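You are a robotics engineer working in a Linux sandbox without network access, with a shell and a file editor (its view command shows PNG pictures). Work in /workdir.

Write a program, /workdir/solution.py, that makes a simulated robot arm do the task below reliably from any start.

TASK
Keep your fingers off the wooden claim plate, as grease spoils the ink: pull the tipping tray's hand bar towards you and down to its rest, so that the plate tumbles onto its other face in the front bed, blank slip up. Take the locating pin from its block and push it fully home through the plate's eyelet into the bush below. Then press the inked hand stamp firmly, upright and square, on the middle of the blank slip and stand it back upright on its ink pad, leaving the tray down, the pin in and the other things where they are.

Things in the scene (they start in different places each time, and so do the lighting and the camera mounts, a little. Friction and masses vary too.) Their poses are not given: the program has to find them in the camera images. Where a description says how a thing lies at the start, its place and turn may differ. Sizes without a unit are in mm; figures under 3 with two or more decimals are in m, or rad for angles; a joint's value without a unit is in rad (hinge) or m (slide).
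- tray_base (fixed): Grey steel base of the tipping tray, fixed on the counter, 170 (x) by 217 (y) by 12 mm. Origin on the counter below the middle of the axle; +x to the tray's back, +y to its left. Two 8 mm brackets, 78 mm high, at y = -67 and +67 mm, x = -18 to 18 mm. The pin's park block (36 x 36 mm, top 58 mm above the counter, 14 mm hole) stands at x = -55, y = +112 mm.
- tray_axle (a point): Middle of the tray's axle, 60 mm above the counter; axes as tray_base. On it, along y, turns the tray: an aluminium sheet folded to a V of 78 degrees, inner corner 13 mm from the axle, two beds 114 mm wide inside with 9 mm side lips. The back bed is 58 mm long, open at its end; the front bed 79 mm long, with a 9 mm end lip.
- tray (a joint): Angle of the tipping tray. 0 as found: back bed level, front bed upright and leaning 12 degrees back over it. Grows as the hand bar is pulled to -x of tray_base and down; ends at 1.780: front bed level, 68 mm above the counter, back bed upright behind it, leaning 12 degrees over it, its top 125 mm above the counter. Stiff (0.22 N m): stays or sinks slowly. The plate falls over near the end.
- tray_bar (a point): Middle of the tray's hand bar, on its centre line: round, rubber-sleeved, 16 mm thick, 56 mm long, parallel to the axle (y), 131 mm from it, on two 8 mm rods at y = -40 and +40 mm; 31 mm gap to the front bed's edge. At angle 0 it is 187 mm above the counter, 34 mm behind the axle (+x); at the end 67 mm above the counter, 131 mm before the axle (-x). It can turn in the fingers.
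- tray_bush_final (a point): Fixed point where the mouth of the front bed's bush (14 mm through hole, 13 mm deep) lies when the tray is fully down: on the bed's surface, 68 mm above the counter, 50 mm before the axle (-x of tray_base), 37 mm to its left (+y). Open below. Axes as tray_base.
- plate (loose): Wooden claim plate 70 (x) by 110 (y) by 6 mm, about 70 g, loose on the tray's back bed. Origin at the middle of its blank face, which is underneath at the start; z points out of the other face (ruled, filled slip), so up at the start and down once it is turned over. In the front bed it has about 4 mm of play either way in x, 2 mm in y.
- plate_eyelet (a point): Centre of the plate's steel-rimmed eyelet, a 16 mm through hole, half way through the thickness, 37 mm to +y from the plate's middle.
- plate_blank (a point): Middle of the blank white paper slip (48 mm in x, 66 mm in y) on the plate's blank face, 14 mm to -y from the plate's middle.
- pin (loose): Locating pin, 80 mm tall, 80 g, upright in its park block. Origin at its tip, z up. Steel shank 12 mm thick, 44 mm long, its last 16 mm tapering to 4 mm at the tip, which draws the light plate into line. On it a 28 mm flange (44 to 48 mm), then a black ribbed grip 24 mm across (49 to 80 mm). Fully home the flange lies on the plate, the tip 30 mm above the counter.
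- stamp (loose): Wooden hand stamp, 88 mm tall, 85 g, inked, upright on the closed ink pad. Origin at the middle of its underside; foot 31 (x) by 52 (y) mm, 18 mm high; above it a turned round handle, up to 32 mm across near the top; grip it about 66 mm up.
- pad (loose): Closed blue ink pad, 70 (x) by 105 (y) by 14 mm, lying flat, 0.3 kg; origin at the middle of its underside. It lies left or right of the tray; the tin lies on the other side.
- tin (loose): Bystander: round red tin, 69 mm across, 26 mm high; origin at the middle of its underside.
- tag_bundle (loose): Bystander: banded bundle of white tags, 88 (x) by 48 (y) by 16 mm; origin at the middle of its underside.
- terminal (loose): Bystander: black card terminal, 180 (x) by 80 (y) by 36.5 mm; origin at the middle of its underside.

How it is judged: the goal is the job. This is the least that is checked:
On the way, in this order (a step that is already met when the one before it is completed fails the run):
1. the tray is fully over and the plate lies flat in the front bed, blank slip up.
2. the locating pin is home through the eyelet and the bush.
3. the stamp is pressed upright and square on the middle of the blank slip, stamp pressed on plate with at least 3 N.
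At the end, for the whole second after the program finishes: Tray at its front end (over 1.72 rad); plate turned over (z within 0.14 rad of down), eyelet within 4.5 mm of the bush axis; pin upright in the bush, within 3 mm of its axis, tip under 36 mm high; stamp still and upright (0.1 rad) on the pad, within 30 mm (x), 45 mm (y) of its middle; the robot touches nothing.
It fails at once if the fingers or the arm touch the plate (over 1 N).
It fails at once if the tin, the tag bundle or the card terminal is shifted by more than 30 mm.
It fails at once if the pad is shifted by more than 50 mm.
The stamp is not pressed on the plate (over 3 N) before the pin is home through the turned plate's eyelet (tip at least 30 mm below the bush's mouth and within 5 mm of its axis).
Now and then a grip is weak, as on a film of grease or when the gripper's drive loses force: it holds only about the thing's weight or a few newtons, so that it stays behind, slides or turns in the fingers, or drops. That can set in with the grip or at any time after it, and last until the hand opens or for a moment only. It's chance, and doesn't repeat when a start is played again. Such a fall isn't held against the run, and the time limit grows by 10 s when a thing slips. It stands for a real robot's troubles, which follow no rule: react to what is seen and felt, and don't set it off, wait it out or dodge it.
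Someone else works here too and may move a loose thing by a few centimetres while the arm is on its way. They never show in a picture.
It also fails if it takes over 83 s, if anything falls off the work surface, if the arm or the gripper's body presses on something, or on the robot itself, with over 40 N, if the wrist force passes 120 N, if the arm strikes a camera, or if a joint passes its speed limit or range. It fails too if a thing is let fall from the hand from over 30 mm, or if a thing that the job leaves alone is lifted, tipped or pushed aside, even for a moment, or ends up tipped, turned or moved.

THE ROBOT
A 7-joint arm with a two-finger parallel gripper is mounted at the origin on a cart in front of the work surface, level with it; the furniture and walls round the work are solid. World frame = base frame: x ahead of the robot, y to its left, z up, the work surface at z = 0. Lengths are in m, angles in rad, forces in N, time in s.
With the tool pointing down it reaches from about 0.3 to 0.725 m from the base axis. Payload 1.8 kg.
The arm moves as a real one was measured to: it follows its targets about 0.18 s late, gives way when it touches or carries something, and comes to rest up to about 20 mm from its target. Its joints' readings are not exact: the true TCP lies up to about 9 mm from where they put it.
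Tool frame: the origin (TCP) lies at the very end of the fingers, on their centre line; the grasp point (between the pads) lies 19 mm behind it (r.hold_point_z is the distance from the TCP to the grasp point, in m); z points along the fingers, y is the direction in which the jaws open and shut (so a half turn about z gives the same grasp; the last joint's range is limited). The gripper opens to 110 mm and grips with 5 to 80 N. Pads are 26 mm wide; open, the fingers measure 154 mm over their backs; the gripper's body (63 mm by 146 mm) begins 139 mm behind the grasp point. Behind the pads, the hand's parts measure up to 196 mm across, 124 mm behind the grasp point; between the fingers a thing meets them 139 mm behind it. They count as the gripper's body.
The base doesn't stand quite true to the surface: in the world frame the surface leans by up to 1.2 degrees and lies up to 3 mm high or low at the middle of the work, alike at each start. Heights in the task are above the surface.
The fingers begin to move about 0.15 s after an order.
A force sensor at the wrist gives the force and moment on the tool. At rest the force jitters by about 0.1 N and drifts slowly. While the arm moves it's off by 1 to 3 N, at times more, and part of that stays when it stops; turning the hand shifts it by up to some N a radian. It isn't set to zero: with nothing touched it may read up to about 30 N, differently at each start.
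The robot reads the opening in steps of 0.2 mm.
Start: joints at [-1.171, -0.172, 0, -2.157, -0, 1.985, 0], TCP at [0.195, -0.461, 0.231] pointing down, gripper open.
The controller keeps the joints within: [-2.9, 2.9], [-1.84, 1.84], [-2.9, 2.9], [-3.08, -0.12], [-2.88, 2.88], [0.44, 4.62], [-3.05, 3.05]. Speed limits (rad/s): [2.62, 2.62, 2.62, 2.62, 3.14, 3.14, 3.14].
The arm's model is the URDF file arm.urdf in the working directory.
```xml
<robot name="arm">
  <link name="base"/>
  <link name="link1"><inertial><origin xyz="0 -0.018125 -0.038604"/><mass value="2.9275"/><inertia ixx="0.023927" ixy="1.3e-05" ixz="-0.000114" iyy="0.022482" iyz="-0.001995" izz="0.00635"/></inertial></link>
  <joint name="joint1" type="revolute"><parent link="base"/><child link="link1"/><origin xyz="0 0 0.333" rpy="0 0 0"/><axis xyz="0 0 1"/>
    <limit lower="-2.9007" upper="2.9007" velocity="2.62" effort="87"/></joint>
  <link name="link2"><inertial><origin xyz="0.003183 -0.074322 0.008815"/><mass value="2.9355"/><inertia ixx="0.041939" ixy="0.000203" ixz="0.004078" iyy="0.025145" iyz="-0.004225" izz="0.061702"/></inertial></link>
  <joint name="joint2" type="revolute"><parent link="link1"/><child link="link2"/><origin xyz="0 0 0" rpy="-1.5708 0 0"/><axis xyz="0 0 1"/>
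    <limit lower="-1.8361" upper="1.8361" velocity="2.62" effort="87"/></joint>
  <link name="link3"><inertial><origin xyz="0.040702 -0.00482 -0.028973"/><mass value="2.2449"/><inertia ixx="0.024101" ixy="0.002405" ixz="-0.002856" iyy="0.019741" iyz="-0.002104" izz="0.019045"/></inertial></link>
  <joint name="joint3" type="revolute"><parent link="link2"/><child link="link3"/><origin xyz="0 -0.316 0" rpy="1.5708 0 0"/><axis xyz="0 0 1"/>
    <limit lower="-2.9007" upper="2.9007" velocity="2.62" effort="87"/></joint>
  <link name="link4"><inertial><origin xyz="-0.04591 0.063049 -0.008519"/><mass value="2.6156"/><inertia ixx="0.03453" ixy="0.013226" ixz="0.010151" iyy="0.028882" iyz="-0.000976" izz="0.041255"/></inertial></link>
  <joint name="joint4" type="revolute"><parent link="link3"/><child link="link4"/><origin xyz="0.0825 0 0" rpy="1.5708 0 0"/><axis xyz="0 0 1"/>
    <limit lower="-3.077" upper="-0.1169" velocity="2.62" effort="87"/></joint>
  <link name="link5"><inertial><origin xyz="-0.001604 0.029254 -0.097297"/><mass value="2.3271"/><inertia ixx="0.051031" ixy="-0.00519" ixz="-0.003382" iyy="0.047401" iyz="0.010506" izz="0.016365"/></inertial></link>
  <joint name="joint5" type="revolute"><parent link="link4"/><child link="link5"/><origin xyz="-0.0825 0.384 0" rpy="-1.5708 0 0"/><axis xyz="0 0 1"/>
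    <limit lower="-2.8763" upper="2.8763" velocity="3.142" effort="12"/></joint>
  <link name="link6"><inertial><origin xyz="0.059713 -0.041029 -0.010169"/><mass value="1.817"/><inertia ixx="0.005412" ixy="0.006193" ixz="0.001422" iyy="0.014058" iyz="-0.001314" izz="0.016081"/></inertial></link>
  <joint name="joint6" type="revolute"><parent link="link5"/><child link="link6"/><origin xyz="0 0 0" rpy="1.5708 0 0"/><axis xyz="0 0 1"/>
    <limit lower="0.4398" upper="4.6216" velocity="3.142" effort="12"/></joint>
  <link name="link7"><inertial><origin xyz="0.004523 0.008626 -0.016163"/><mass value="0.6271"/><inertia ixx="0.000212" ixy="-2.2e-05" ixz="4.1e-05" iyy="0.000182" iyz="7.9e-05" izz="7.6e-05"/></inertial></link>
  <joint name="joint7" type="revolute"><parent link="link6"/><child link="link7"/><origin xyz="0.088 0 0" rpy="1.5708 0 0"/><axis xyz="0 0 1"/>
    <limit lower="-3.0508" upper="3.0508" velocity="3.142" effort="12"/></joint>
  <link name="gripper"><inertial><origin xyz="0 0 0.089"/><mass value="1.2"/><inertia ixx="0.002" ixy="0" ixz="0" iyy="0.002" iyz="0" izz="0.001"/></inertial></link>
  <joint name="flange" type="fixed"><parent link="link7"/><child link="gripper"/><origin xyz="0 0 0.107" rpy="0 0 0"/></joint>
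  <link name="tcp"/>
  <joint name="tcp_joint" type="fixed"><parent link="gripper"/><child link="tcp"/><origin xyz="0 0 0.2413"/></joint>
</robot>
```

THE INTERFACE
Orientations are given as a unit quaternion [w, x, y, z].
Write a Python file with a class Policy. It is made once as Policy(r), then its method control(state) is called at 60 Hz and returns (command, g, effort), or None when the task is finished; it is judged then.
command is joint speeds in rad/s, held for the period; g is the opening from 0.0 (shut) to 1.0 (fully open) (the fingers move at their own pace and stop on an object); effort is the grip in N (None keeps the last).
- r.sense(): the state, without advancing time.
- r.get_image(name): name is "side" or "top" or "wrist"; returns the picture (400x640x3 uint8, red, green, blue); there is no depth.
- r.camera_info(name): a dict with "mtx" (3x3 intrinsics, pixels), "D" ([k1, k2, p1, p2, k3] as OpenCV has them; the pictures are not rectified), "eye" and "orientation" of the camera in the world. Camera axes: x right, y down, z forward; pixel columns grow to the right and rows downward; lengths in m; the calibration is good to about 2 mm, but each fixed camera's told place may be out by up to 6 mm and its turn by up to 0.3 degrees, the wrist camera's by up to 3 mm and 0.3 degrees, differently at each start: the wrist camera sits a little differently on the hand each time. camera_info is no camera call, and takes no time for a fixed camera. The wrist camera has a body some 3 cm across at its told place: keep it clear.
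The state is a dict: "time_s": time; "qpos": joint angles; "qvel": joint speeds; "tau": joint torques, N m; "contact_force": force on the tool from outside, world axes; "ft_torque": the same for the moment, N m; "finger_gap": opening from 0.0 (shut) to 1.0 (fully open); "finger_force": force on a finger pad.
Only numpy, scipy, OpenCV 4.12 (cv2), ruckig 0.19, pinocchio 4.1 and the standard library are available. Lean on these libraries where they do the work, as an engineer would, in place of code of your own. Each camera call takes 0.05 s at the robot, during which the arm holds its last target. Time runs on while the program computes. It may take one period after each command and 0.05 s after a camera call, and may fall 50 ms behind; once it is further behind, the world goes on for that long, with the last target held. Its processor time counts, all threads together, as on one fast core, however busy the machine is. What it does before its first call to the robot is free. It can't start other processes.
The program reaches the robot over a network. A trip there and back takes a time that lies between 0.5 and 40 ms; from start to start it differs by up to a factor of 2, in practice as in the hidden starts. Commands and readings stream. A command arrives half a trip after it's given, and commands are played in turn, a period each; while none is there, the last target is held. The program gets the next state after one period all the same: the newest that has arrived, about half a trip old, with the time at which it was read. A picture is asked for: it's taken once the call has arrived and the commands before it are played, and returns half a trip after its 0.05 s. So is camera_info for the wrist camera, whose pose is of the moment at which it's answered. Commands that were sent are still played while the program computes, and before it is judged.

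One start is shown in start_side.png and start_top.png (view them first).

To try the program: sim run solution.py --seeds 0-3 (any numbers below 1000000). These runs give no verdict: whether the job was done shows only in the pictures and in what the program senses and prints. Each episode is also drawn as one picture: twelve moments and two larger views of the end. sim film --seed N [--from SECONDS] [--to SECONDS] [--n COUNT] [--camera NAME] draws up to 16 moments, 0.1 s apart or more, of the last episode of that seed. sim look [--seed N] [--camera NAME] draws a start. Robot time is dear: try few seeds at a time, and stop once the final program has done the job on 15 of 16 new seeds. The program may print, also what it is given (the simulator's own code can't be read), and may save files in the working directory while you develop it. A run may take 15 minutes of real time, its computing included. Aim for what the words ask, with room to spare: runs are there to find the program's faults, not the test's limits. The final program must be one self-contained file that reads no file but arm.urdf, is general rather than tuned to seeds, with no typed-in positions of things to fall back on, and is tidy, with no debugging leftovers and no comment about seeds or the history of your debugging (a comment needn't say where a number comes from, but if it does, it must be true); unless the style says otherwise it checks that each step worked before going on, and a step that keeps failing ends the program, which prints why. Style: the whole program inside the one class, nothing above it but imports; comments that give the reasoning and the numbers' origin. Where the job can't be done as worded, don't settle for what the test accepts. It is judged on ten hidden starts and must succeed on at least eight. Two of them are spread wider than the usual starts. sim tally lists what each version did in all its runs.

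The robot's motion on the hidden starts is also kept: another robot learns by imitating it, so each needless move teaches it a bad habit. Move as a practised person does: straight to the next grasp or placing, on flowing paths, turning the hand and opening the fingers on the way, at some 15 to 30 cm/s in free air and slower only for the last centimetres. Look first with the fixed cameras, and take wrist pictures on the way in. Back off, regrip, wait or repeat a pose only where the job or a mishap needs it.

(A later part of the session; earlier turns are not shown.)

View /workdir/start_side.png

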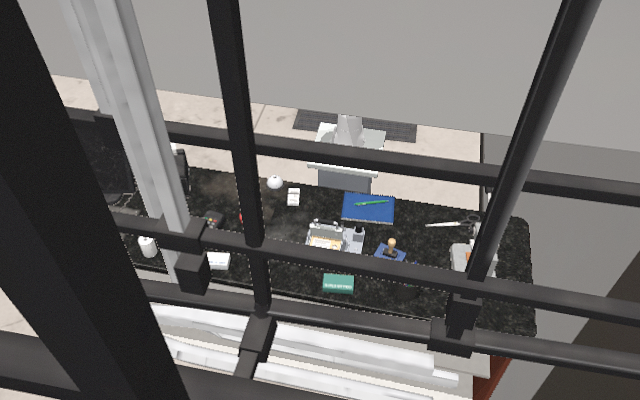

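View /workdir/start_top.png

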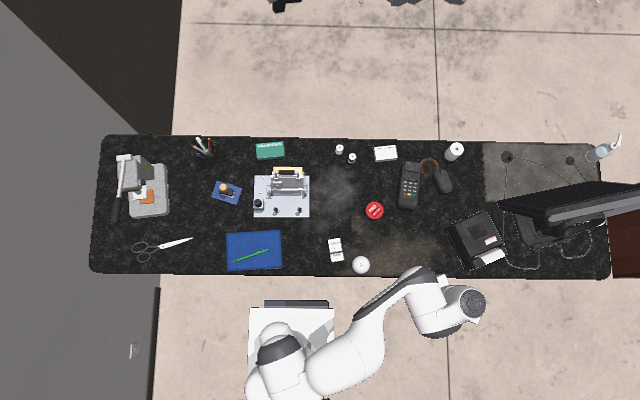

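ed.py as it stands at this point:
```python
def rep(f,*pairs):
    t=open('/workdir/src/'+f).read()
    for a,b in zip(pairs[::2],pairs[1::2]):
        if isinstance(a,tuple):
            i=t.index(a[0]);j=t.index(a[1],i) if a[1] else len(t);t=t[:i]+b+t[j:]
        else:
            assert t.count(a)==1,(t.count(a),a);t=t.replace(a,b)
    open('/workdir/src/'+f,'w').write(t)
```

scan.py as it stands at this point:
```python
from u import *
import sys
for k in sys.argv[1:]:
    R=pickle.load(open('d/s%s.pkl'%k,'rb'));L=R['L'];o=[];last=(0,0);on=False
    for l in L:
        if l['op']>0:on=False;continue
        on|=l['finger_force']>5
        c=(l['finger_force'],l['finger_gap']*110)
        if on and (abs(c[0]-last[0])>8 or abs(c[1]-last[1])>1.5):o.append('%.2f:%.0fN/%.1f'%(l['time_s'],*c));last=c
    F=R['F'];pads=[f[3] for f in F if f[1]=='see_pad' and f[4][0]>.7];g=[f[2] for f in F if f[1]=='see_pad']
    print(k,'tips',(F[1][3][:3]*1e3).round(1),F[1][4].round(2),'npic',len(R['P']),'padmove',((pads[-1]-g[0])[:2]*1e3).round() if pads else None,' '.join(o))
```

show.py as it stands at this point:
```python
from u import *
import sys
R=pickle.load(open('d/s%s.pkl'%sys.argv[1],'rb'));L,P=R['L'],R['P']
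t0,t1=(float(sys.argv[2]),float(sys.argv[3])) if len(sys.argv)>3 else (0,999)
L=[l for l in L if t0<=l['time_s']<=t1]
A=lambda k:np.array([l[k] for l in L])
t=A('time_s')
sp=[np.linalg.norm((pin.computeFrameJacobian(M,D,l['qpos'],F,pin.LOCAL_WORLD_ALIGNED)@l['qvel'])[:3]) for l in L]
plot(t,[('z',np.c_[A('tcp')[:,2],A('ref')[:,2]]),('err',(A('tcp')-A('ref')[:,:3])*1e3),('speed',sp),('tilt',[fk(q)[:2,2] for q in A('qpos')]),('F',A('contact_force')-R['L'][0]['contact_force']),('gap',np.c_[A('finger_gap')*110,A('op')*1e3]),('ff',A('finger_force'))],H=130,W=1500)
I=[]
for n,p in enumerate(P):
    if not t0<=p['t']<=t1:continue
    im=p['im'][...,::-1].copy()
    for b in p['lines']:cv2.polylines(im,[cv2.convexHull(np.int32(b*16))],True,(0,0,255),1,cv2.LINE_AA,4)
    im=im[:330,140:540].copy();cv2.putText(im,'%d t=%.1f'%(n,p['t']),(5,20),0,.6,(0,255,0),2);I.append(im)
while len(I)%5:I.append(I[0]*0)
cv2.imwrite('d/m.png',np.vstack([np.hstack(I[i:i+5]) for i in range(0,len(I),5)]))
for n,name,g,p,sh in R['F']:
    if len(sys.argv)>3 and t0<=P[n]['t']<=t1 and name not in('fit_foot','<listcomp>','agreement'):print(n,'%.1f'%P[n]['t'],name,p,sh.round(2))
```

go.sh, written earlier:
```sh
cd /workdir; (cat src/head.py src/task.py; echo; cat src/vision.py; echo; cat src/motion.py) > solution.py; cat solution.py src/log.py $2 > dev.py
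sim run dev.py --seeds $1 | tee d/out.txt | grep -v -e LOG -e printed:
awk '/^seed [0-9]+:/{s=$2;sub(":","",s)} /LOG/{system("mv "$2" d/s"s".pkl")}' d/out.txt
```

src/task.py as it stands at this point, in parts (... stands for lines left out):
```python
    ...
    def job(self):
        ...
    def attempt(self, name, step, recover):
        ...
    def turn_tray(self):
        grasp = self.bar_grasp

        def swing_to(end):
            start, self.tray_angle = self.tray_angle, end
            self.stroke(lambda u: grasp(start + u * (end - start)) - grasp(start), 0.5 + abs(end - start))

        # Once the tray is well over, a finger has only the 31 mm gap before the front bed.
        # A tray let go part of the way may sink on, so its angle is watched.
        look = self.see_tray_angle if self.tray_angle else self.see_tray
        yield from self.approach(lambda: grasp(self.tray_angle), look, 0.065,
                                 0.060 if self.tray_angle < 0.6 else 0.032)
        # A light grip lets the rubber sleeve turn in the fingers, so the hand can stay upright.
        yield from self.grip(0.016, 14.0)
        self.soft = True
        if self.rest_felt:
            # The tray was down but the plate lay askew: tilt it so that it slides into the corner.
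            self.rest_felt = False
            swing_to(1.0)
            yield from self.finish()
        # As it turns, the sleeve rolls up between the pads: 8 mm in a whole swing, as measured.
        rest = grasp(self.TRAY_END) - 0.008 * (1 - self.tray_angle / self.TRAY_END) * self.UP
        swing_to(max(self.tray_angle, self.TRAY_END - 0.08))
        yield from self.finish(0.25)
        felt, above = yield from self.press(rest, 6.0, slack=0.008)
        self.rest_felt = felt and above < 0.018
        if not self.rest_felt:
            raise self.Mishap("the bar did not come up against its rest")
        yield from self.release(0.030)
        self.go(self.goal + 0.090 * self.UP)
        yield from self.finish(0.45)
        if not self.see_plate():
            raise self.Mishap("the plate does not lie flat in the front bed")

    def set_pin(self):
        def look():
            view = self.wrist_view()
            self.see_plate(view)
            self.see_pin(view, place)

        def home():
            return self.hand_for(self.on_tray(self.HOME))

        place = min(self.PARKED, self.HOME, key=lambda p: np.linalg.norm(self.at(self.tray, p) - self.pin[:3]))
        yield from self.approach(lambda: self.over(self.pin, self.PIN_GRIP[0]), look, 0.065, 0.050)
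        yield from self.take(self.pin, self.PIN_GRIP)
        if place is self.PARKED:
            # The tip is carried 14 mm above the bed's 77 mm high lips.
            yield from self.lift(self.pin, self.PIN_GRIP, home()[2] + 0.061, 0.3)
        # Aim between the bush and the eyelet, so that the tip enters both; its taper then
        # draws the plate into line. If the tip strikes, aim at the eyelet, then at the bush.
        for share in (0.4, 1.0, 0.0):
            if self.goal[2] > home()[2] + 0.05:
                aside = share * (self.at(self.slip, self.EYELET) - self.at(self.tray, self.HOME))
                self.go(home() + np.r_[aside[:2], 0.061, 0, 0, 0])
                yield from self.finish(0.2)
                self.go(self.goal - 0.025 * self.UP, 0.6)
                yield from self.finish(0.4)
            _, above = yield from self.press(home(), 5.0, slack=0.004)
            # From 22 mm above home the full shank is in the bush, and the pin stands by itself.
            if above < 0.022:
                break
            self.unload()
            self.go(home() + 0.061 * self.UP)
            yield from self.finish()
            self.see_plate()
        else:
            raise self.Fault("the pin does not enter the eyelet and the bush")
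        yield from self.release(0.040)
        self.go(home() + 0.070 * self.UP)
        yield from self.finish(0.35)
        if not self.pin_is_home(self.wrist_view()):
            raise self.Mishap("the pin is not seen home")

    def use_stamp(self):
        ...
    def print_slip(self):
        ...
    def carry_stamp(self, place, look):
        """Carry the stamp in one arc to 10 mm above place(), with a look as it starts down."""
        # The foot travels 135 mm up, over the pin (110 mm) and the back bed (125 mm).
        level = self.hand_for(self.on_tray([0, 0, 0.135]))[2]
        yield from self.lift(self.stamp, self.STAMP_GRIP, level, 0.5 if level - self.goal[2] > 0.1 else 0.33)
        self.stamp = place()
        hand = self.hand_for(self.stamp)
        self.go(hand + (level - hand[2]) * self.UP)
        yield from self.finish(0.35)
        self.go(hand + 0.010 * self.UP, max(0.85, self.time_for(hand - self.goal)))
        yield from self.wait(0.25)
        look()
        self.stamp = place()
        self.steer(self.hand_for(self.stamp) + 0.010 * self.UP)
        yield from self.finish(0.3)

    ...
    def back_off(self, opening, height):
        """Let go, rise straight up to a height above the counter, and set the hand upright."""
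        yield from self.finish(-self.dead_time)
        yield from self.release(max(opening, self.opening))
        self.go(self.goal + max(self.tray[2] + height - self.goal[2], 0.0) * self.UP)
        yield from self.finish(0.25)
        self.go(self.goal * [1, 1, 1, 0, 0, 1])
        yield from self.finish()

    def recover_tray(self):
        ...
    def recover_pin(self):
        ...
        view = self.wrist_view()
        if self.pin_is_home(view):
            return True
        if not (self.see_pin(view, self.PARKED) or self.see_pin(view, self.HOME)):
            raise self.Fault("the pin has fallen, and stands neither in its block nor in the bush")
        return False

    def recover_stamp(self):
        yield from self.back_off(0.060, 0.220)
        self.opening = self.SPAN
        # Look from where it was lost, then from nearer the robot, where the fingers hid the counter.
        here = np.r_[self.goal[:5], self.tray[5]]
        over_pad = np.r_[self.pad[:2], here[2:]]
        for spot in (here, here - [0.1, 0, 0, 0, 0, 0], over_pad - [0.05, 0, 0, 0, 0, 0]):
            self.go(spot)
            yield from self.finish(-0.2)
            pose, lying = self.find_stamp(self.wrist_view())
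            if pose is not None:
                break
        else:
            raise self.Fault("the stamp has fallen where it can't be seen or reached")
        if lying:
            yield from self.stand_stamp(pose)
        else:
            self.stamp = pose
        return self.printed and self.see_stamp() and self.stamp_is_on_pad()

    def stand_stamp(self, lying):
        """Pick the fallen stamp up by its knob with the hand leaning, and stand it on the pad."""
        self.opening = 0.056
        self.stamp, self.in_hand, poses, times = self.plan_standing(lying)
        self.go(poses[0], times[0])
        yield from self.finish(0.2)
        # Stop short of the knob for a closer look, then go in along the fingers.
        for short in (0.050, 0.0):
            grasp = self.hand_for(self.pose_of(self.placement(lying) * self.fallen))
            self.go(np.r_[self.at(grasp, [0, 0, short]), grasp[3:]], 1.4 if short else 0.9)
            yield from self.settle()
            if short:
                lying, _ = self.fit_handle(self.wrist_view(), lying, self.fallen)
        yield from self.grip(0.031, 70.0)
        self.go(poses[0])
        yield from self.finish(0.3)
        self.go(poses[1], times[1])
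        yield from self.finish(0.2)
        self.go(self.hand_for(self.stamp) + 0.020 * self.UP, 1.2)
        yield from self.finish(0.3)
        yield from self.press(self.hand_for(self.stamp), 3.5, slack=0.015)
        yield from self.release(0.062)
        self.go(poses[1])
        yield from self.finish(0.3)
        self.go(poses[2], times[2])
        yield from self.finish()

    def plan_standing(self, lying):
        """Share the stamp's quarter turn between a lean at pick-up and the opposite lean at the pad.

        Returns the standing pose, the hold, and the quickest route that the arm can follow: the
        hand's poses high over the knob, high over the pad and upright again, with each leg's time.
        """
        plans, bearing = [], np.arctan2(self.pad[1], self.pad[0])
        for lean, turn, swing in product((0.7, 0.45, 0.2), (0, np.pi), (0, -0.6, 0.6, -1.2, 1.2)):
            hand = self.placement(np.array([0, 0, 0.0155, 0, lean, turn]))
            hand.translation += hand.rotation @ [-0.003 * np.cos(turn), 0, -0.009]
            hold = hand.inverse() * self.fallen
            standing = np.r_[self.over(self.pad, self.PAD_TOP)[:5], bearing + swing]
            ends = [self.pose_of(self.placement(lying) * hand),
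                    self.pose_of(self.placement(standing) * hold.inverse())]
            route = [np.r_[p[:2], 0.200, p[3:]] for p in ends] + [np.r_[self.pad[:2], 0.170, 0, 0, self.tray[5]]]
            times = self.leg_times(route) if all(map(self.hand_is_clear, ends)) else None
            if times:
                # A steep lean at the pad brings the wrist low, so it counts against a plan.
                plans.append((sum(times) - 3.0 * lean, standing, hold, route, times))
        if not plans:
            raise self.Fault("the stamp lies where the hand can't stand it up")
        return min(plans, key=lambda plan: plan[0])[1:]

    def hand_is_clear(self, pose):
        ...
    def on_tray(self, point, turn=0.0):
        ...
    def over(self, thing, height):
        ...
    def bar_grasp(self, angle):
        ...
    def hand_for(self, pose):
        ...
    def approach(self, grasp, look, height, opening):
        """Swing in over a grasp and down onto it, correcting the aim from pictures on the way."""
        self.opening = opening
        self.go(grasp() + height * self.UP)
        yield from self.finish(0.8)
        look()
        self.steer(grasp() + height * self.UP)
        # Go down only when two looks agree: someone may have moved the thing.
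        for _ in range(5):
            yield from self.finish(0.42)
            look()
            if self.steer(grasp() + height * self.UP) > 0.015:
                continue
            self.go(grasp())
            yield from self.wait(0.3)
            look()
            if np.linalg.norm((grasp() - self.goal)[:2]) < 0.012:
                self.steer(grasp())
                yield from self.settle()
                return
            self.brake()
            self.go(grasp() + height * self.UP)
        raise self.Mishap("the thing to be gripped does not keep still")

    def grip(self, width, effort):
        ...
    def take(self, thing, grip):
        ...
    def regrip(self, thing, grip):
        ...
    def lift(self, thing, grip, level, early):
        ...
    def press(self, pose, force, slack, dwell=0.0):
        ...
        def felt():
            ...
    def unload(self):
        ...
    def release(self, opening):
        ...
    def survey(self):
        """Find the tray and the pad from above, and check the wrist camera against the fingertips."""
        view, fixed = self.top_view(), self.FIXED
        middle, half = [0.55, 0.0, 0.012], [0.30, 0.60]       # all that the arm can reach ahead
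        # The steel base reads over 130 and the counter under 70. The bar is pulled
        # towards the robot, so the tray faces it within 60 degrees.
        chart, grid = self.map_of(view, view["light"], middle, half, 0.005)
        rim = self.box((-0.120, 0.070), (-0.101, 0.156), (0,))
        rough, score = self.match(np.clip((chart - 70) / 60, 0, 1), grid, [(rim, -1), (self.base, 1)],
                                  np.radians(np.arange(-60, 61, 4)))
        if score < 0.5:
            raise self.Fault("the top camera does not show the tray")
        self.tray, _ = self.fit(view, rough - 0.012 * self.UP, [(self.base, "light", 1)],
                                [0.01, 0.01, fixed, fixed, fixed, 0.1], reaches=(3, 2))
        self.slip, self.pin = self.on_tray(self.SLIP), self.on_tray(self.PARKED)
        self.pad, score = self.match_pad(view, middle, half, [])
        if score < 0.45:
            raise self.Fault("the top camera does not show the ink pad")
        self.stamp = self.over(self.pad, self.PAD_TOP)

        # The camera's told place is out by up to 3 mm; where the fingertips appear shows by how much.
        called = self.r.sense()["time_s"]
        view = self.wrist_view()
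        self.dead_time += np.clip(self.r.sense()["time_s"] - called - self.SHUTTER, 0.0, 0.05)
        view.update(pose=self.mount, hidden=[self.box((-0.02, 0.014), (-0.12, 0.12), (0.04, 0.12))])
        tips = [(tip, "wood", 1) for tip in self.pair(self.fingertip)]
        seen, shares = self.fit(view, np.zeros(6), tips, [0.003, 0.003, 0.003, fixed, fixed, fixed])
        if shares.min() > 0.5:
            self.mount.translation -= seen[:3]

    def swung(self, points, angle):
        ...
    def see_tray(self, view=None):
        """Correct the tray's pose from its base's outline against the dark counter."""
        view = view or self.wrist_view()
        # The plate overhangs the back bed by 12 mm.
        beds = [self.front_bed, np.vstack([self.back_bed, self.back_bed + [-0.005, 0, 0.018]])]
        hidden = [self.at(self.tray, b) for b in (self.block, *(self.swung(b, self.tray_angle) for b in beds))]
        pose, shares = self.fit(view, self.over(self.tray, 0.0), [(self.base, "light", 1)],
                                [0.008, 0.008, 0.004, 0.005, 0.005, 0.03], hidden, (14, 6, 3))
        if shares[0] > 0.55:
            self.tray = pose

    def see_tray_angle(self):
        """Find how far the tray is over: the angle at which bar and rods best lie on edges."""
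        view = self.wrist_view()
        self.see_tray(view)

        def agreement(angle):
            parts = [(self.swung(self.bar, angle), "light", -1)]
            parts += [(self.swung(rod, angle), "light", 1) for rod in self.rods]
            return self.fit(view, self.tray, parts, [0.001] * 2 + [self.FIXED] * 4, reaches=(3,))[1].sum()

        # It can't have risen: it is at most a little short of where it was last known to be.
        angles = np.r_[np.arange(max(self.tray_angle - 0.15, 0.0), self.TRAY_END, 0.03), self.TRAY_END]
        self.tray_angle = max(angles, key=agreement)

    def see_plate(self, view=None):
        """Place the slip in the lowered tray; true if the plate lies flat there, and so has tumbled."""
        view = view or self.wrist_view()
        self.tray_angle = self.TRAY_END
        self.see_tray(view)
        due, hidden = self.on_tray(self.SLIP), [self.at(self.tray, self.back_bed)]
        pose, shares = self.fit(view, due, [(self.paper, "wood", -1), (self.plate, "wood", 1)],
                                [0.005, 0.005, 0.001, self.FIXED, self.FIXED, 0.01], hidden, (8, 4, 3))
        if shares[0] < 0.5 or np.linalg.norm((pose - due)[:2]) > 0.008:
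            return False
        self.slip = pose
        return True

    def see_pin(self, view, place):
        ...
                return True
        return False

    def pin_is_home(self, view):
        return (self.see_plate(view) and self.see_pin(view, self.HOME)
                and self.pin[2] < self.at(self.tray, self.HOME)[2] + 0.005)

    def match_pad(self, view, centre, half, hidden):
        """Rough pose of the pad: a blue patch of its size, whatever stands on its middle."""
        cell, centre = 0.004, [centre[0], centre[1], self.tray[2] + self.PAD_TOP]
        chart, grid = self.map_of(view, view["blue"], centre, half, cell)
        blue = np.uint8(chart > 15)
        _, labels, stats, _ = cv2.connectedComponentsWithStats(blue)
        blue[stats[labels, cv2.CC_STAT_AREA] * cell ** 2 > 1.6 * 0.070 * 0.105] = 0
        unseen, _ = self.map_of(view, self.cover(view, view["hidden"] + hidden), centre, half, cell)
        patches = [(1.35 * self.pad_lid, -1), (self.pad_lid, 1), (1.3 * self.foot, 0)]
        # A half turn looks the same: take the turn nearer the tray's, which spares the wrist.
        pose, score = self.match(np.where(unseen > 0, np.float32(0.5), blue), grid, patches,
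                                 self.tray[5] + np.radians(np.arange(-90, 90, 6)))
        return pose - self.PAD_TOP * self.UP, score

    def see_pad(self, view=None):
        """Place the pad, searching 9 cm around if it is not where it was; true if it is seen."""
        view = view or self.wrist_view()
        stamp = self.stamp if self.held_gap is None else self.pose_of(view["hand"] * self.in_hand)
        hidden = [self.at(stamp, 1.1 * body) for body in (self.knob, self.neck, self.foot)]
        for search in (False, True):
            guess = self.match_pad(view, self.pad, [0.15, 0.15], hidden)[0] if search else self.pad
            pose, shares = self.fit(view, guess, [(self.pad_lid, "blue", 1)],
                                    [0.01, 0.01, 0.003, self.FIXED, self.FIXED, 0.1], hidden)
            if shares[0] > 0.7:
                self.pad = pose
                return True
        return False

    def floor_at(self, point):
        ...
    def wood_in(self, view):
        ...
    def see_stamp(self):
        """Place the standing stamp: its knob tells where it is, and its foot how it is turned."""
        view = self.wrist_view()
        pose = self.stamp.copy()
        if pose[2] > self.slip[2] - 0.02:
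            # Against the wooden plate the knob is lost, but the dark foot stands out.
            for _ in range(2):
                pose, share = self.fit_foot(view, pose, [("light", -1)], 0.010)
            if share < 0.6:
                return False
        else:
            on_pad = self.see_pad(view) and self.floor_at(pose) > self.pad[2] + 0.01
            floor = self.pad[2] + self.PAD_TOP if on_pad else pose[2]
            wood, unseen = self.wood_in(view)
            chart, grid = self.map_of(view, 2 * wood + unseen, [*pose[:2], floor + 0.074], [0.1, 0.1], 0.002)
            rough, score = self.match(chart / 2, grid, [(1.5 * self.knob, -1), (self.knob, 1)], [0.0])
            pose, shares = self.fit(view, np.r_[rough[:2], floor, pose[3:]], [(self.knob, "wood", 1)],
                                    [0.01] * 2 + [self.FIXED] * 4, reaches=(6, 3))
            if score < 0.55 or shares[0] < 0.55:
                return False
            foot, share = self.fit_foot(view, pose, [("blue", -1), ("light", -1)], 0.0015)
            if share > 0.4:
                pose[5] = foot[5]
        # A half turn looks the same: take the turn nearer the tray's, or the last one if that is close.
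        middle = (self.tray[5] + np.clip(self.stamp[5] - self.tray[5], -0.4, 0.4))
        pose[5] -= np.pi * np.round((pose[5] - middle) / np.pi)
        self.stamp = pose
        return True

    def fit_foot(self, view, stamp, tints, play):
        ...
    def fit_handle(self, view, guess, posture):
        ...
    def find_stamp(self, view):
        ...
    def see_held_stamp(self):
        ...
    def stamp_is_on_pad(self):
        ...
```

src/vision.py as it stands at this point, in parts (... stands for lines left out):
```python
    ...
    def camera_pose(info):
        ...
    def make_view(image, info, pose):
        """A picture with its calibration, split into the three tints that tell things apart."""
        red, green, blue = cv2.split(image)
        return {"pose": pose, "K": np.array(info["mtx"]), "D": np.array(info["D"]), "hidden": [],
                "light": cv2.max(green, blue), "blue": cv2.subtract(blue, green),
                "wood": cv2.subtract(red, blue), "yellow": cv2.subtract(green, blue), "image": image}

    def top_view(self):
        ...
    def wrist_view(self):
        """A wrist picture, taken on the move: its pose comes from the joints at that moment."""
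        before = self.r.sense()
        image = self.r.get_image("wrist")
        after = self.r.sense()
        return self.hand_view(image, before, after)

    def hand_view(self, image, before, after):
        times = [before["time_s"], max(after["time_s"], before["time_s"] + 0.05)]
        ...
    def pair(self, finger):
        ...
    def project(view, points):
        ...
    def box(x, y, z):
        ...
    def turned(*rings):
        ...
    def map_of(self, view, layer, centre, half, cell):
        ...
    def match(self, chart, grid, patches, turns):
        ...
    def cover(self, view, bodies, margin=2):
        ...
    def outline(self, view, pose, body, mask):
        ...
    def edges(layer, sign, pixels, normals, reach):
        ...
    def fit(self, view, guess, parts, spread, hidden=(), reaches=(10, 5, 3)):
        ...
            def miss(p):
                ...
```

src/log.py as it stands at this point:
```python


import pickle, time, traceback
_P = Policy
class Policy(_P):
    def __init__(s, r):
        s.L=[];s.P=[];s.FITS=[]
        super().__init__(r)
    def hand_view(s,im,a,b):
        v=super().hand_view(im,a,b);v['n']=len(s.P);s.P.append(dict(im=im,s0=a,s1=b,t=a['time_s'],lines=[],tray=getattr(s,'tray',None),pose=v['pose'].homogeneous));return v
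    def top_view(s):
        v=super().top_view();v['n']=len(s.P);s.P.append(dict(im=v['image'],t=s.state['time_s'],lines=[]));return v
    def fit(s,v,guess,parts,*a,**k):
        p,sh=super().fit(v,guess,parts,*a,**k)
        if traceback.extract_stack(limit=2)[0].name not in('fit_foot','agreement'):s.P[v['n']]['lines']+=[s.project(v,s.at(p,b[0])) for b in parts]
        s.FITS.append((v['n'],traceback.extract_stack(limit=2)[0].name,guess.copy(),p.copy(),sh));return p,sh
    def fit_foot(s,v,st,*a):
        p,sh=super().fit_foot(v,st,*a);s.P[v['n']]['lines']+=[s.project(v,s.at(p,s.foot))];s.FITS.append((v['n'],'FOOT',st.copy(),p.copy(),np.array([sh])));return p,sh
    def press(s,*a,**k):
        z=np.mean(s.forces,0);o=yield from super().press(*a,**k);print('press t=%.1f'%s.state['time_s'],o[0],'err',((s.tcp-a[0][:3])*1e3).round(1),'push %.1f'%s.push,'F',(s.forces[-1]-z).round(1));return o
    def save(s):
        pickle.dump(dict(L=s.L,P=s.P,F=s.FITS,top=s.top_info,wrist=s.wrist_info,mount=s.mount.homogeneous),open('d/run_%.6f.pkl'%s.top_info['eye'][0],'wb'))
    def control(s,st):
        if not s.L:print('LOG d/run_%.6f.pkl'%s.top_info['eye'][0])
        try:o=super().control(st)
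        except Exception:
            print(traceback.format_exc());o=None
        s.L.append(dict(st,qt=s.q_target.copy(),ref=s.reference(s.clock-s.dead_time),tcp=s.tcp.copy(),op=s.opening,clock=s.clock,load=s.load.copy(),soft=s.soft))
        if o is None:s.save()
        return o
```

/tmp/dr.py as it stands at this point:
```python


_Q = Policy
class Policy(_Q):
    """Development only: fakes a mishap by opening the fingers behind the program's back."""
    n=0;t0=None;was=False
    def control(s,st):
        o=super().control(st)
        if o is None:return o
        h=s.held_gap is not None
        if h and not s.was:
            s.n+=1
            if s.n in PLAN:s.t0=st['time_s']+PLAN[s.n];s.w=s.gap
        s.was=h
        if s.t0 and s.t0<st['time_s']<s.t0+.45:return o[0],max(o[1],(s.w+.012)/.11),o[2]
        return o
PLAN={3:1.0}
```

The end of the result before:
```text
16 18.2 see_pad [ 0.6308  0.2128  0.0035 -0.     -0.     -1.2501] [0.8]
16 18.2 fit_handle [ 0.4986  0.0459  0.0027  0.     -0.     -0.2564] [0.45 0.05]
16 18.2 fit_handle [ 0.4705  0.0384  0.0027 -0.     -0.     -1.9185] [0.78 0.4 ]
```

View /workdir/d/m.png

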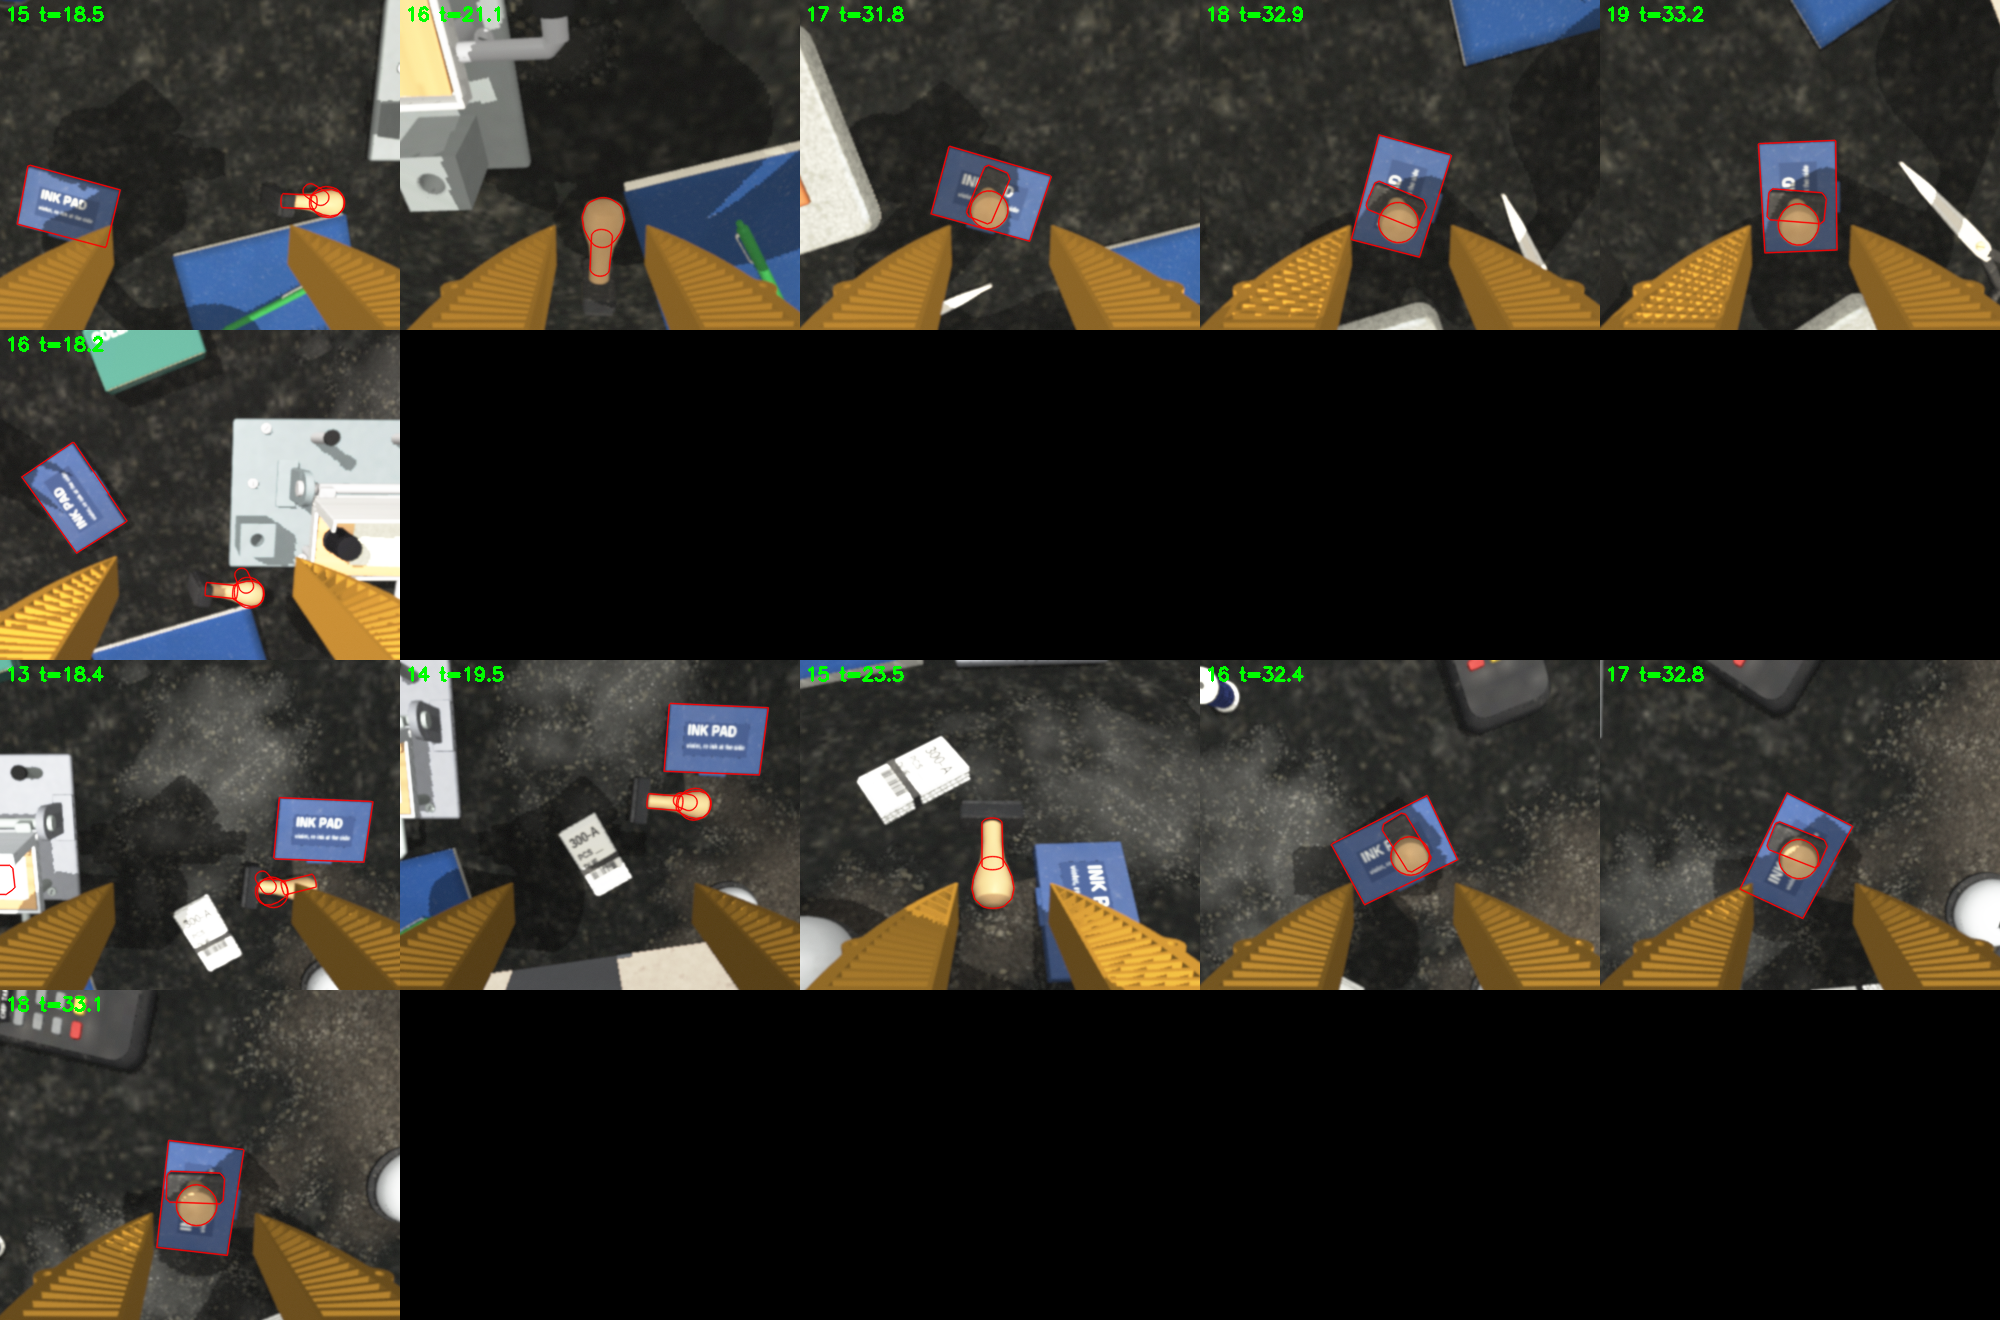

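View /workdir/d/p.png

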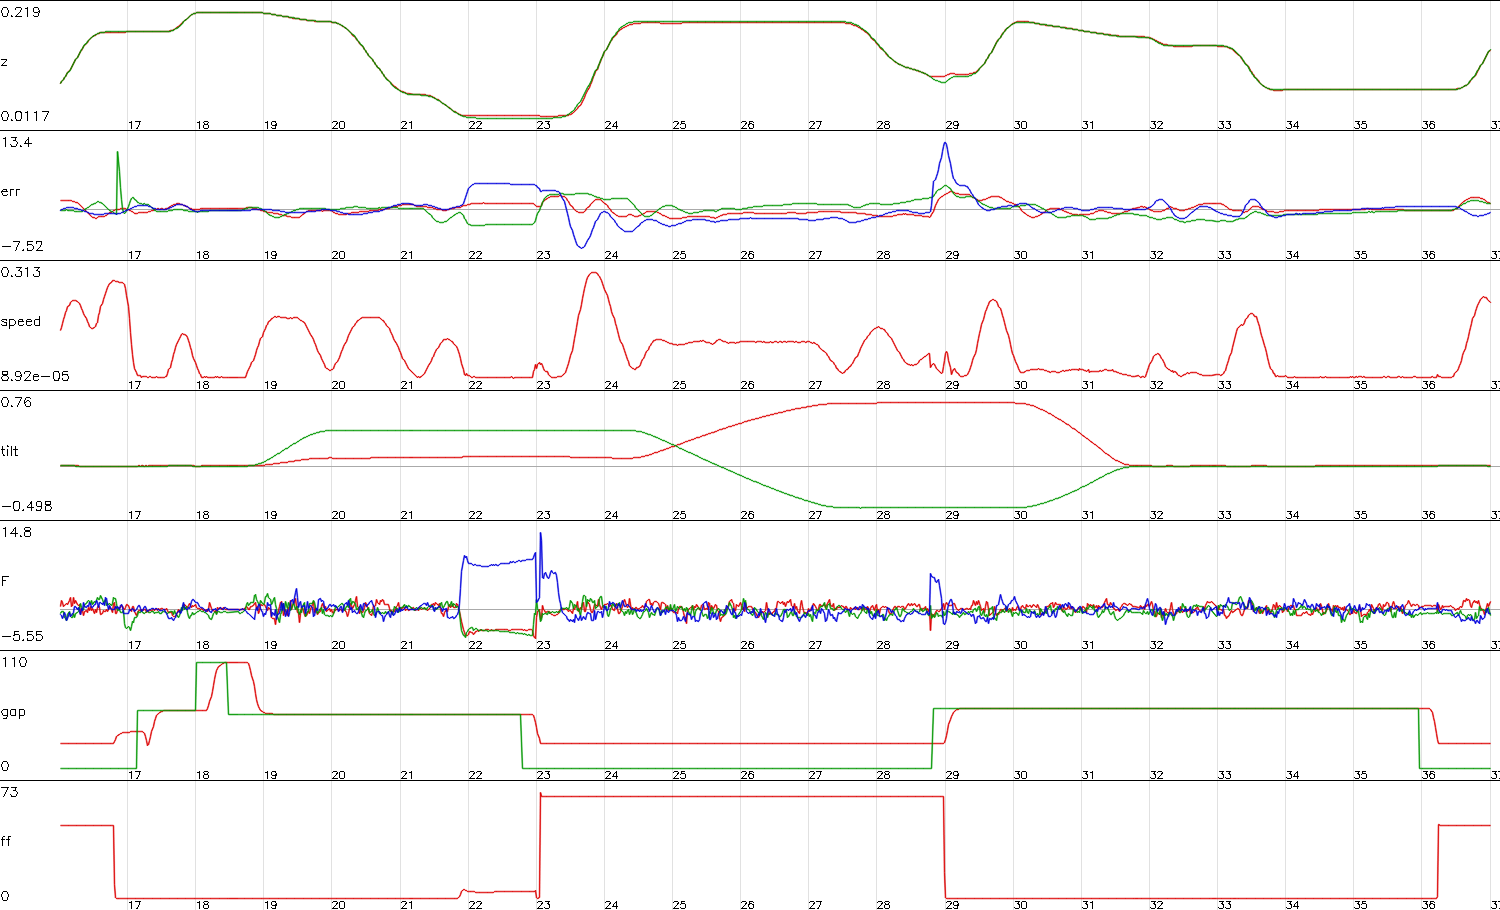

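```bash
cd /workdir; python3 - <<'E'
from ed import rep
rep('task.py',
"            self.see_pin(view, place)\n","            return self.see_pin(view, place)\n",
"carried 14 mm above","carried 19 mm above","home()[2] + 0.061, 0.3","home()[2] + 0.066, 0.33","aside[:2], 0.061","aside[:2], 0.066","self.goal - 0.025 * self.UP, 0.6","self.goal - 0.030 * self.UP, 0.6","home() + 0.061 *","home() + 0.066 *",
"                yield from self.finish(0.2)\n                self.go(self.goal - 0.030","                yield from self.finish(0.25)\n                self.go(self.goal - 0.030",
"The foot travels 135 mm up","The foot travels 145 mm up","[0, 0, 0.135]))[2]","[0, 0, 0.145]))[2]","> 0.1 else 0.33","> 0.1 else 0.36",
("        if lying:\n            yield from self.stand_stamp","        return self.printed and"),'''        if not lying:
            self.stamp = pose
        elif not (yield from self.stand_stamp(pose)):
            return (yield from self.recover_stamp(moved + 1))
        self.stamp[5] = self.goal[5]
''',
"    def recover_stamp(self):\n",'''    def recover_stamp(self, moved=0):
        if moved > 2:
            raise self.Fault("the stamp can't be stood up")
''',
"and stand it on the pad.\"\"\"",'''and set it on the pad.

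        True if it now stands; where the hand has no room to lean, it is only laid there.
        """''',
"        self.go(poses[2], times[2])\n        yield from self.finish()\n","        self.go(poses[2], times[2])\n        yield from self.finish()\n        return not self.stamp[3:5].any()\n",
"Returns the standing pose, the hold","Returns the stamp's new pose, the hold",
"product((0.7, 0.45, 0.2), (0, np.pi)","product((0.7, 0.45, 0.2, 0.0, -0.4), (0, np.pi)",
("            standing = np.r_[self.over","            route = "),'''            placed = np.r_[self.over(self.pad, self.PAD_TOP)[:5], bearing + swing]
            if lean <= 0.0:
                # Laid along the pad, its knob 30 mm from the middle, on the side nearer the robot.
                side = -np.copysign(1.0, np.sin(bearing - self.pad[5]))
                laid = np.r_[self.at(self.pad, [0, 0.030 * side, self.PAD_TOP]), 0, 0, self.pad[5] + side * np.pi / 2]
                placed = self.pose_of(self.placement(laid) * self.fallen)
                if swing:
                    continue
            ends = [self.pose_of(self.placement(lying) * hand),
                    self.pose_of(self.placement(placed) * hold.inverse())]
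''',
'''so it counts against a plan.
                plans.append((sum(times) - 3.0 * lean, standing,''','''and laying it down costs a second go.
                plans.append((sum(times) - 3.0 * lean + 15.0 * (lean <= 0.0), placed,''',
"[-0.003 * np.cos(turn), 0, -0.009]","[-0.005 * lean * np.cos(turn), 0, -0.009]",
("        yield from self.finish(0.8)\n        look()","            if np.linalg.norm((grasp()"),'''        yield from self.finish(0.8)
        seen = look()
        self.steer(grasp() + height * self.UP)
        # Go down only while the looks agree: someone may have moved the thing.
        for _ in range(5):
            yield from self.finish(0.42)
            seen |= look()
            if self.steer(grasp() + height * self.UP) > 0.015:
                yield from self.finish(0.2)
                continue
            self.go(grasp())
            yield from self.wait(0.3)
            if not (look() or seen):
                raise self.Mishap("the wrist camera does not show the thing to be gripped")
''',
"            self.go(grasp() + height * self.UP)\n        raise","            self.go(grasp() + height * self.UP)\n            yield from self.finish(0.2)\n        raise",
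"            self.tray = pose\n","            self.tray = pose\n        return shares[0] > 0.55\n",
'against the dark counter."""','against the dark counter; true if it fits."""',
"        self.see_tray(view)\n\n        def agreement","        seen = self.see_tray(view)\n\n        def agreement",
"key=agreement)\n","key=agreement)\n        return seen\n",
("    def match_pad(self","    def see_pad"),'''    def match_pad(self, view, centre, half, turn, hidden=()):
        """Rough pose of the pad and its score: a blue patch of its size, whatever stands on its middle.

        A half turn looks the same, so only turns within a quarter turn of the given one are tried.
        """
        cell, centre = 0.004, [centre[0], centre[1], self.tray[2] + self.PAD_TOP]
        chart, grid = self.map_of(view, view["blue"], centre, half, cell)
        blue = np.uint8(chart > 15)
        # Other blue things are much larger, or run out of the map.
        _, labels, stats, _ = cv2.connectedComponentsWithStats(blue)
        other = stats[:, cv2.CC_STAT_AREA] * cell ** 2 > 1.6 * 0.070 * 0.105
        other[np.r_[labels[0], labels[-1], labels[:, 0], labels[:, -1]]] = True
        blue[other[labels]] = 0
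        seen, _ = self.map_of(view, 1 - self.cover(view, [*view["hidden"], *hidden]), centre, half, cell)
        patches = [(1.35 * self.pad_lid, -1), (self.pad_lid, 1), (1.3 * self.foot, 0)]
        pose, score = self.match(np.where(seen > 0, blue, np.float32(0.5)), grid, patches,
                                 turn + np.radians(np.arange(-90, 90, 6)))
        return pose - self.PAD_TOP * self.UP, score

''',
"        self.pad, score = self.match_pad(view, middle, half, [])","        # The turn nearest half the tray's keeps the last joint well within its range at the pad.\n        self.pad, score = self.match_pad(view, middle, half, self.tray[5] / 2)",
"guess = self.match_pad(view, self.pad, [0.15, 0.15], hidden)[0] if search else self.pad","guess, score = self.match_pad(view, self.pad, [0.16, 0.16], self.pad[5], hidden) if search else (self.pad, 1)",
"[0.01, 0.01, 0.003, self.FIXED, self.FIXED, 0.1], hidden)\n            if shares[0] > 0.7:","[0.01, 0.01, 0.004, self.FIXED, self.FIXED, 0.1], hidden)\n            if score > 0.5 and shares[0] > 0.75:",
("            on_pad = self.see_pad","            wood, unseen = self.wood_in(view)\n            chart"),'''            # If the pad has moved, the stamp has most likely gone with it.
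            on_pad, pad_was = self.floor_at(pose) == self.pad[2] + self.PAD_TOP, self.pad
            if self.see_pad(view) and on_pad:
                self.stamp = pose = pose + self.pad - pad_was
            floor = self.floor_at(pose)
''',
("        # A half turn looks the same: take the turn nearer the tray's, or","        self.stamp = pose\n        return True"),'''        # A half turn looks the same: take the turn nearer the one that the hand is making for.
        pose[5] -= np.pi * np.round((pose[5] - self.goal[5]) / np.pi)
''',
)
rep('vision.py',''', "image": image''','','''        return self.hand_view(image, before, after)

    def hand_view(self, image, before, after):
''','')
rep('log.py',("    def hand_view","    def fit(s"),'''    def make_view(s,im,*a):
        s.im=im;return _P.make_view(im,*a)
    def wrist_view(s):
        a=s.r.sense();v=super().wrist_view();v['n']=len(s.P);s.P.append(dict(im=s.im,s0=a,s1=s.r.sense(),t=a['time_s'],lines=[],tray=s.tray));return v
    def top_view(s):
        v=super().top_view();v['n']=len(s.P);s.P.append(dict(im=s.im,t=s.state['time_s'],lines=[]));return v
''')
E
(cat src/drop.py; echo "PLAN={3:1.0}") > /tmp/dr.py; bash go.sh 11 /tmp/dr.py
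cat > /tmp/wk.py <<'E'


_Q = Policy
class Policy(_Q):
    n=0;t0=None;was=False
    def survey(s):
        super().survey();s.pad=s.pad+[.035,-.03,0,0,0,.2];s.stamp=s.over(s.pad,.014)
    def control(s,st):
        o=super().control(st)
        if o is None:return o
        h=s.held_gap is not None
        if h and not s.was:
            s.n+=1;s.t0=st['time_s']+1.3 if s.n==3 else None;s.w=s.gap+.0015
        s.was=h
        if h and s.t0 and s.t0<st['time_s'] and s.soft:
            s.w+=np.clip(st['finger_force']-2,-3,5)*1.5e-5
            return o[0],s.w/.11,5
        return o
E
bash go.sh 13 /tmp/wk.py; python3 scan.py 11 13; python3 show.py 13 12 99 | grep -v FOOT
```

View /workdir/d/p.png

```text
seed 11: ran (42.23 s, 0.11 s of it while the program computed)
  peaks (forces smoothed over 0.04 s; joint_speed as a share of its limit): {'wrist_N': 13.6, 'joint_speed': 0.63}
    press t=5.9 True err [1.  1.  0.3] push 0.0 F [-1.3 -0.6  5.2]
    press t=11.6 True err [ 0.1  0.8 -0.9] push 5.8 F [-0.5  2.6  4.5]
    At 16.6 s, stamping: it slipped from the fingers.
    press t=28.1 True err [0.4 1.8 4.7] push 0.0 F [-1.6  1.1  8.6]
    press t=36.5 True err [ 1.9  1.7 -0.5] push 10.6 F [ 0.   0.6 12.7]
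    press t=39.7 True err [ 0.1 -0.5 -0.4] push 0.0 F [-2.8  0.5  6.6]
    Done: the plate is turned, pinned and stamped, and the stamp is back on its pad.
seed 11 drawn, picture: /workdir/pics/film_18_11.png
1 run
seed 13: ran (31.03 s, 0.05 s of it while the program computed)
  peaks (forces smoothed over 0.04 s; joint_speed as a share of its limit): {'wrist_N': 12.64, 'joint_speed': 0.6}
    press t=7.0 True err [-0.2  2.3 -0.1] push 4.2 F [-2.4 -0.8  5.1]
    press t=12.6 True err [-0.   0.9 -1.3] push 6.4 F [0.4 0.6 4.4]
    press t=22.0 False err [-11.8  -3.8 -26.9] push 11.8 F [-0.5  0.3  0.7]
    At 22.0 s the grip is weak: gripping again.
    press t=24.2 True err [-0.2  0.4 -0.9] push 10.8 F [-0.9  0.4 12.9]
    press t=28.5 True err [ 2.2 -0.6  0. ] push 2.6 F [-0.6  0.5  3.4]
    Done: the plate is turned, pinned and stamped, and the stamp is back on its pad.
seed 13 drawn, picture: /workdir/pics/film_19_13.png
1 run
11 tips [-1.7 -0.5  0. ] [0.8  0.89] npic 24 padmove [16. -1.] 3.26:14N/13.5 8.98:40N/20.0 15.28:51N/25.5 16.51:9N/27.3 16.52:0N/30.1 16.54:0N/32.2 16.56:0N/33.8 16.59:0N/35.6 16.69:0N/37.3 22.89:5N/56.0 23.06:6N/54.4 23.07:6N/51.2 23.09:6N/47.0 23.11:5N/41.9 23.12:4N/36.3 23.14:4N/30.2 23.16:75N/25.1 32.78:51N/25.5
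13 tips [ 0.5 -1.1 -0.3] [0.8 1. ] npic 18 padmove [-37.  16.] 4.04:14N/13.5 9.78:40N/20.0 17.41:51N/25.5 20.73:5N/27.8 23.06:50N/25.5
9 13.2 see_tray [ 0.6038  0.1468  0.0056  0.      0.     -0.1206] [0.91]
9 13.2 see_plate [ 0.55    0.1408  0.0798 -0.      0.     -0.1232] [0.62 0.82]
9 13.2 see_pin [ 0.5581  0.1898  0.0352 -0.     -0.     -0.1206] [0.78]
10 15.2 see_pad [ 0.4635 -0.3879 -0.0002 -0.     -0.     -0.2756] [0.18]
10 15.2 see_pad [ 0.4367 -0.3785  0.0049  0.     -0.     -0.1454] [0.23]
10 15.2 see_stamp [ 0.433  -0.3719  0.014  -0.      0.     -0.1759] [0.66]
11 15.5 see_pad [ 0.4765 -0.3927 -0.0006 -0.      0.     -0.2401] [0.2]
11 15.5 see_pad [ 0.431  -0.3787  0.0066  0.     -0.     -0.3017] [0.79]
11 15.5 see_stamp [ 0.4331 -0.3685  0.014   0.     -0.     -0.1759] [0.71]
12 15.8 see_pad [ 0.4763 -0.3923  0.0001 -0.      0.     -0.2302] [0.18]
12 15.8 see_pad [ 0.4289 -0.3782  0.0045  0.      0.     -0.3402] [0.77]
12 15.8 see_stamp [ 0.4339 -0.3671  0.014  -0.     -0.     -0.1759] [0.88]
13 16.3 see_pad [ 0.4662 -0.3899  0.001  -0.      0.     -0.2673] [0.21]
13 16.3 see_pad [ 0.4286 -0.3783  0.0043  0.      0.     -0.3336] [0.99]
13 16.3 see_stamp [ 0.4302 -0.3663  0.0049  0.      0.     -0.3982] [0.6]
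14 16.6 see_pad [ 0.4281 -0.378   0.0035  0.      0.     -0.3331] [0.99]
14 16.6 see_stamp [ 0.4363 -0.3674  0.0175  0.      0.     -0.2573] [0.89]
16 27.0 see_pad [ 0.4274 -0.3791  0.0032  0.      0.     -0.3347] [1.]
17 29.5 see_pad [ 0.428  -0.3777  0.0027  0.      0.     -0.3335] [1.]
17 29.5 see_stamp [ 0.4302 -0.3809  0.0167 -0.      0.     -0.3335] [0.89]
```

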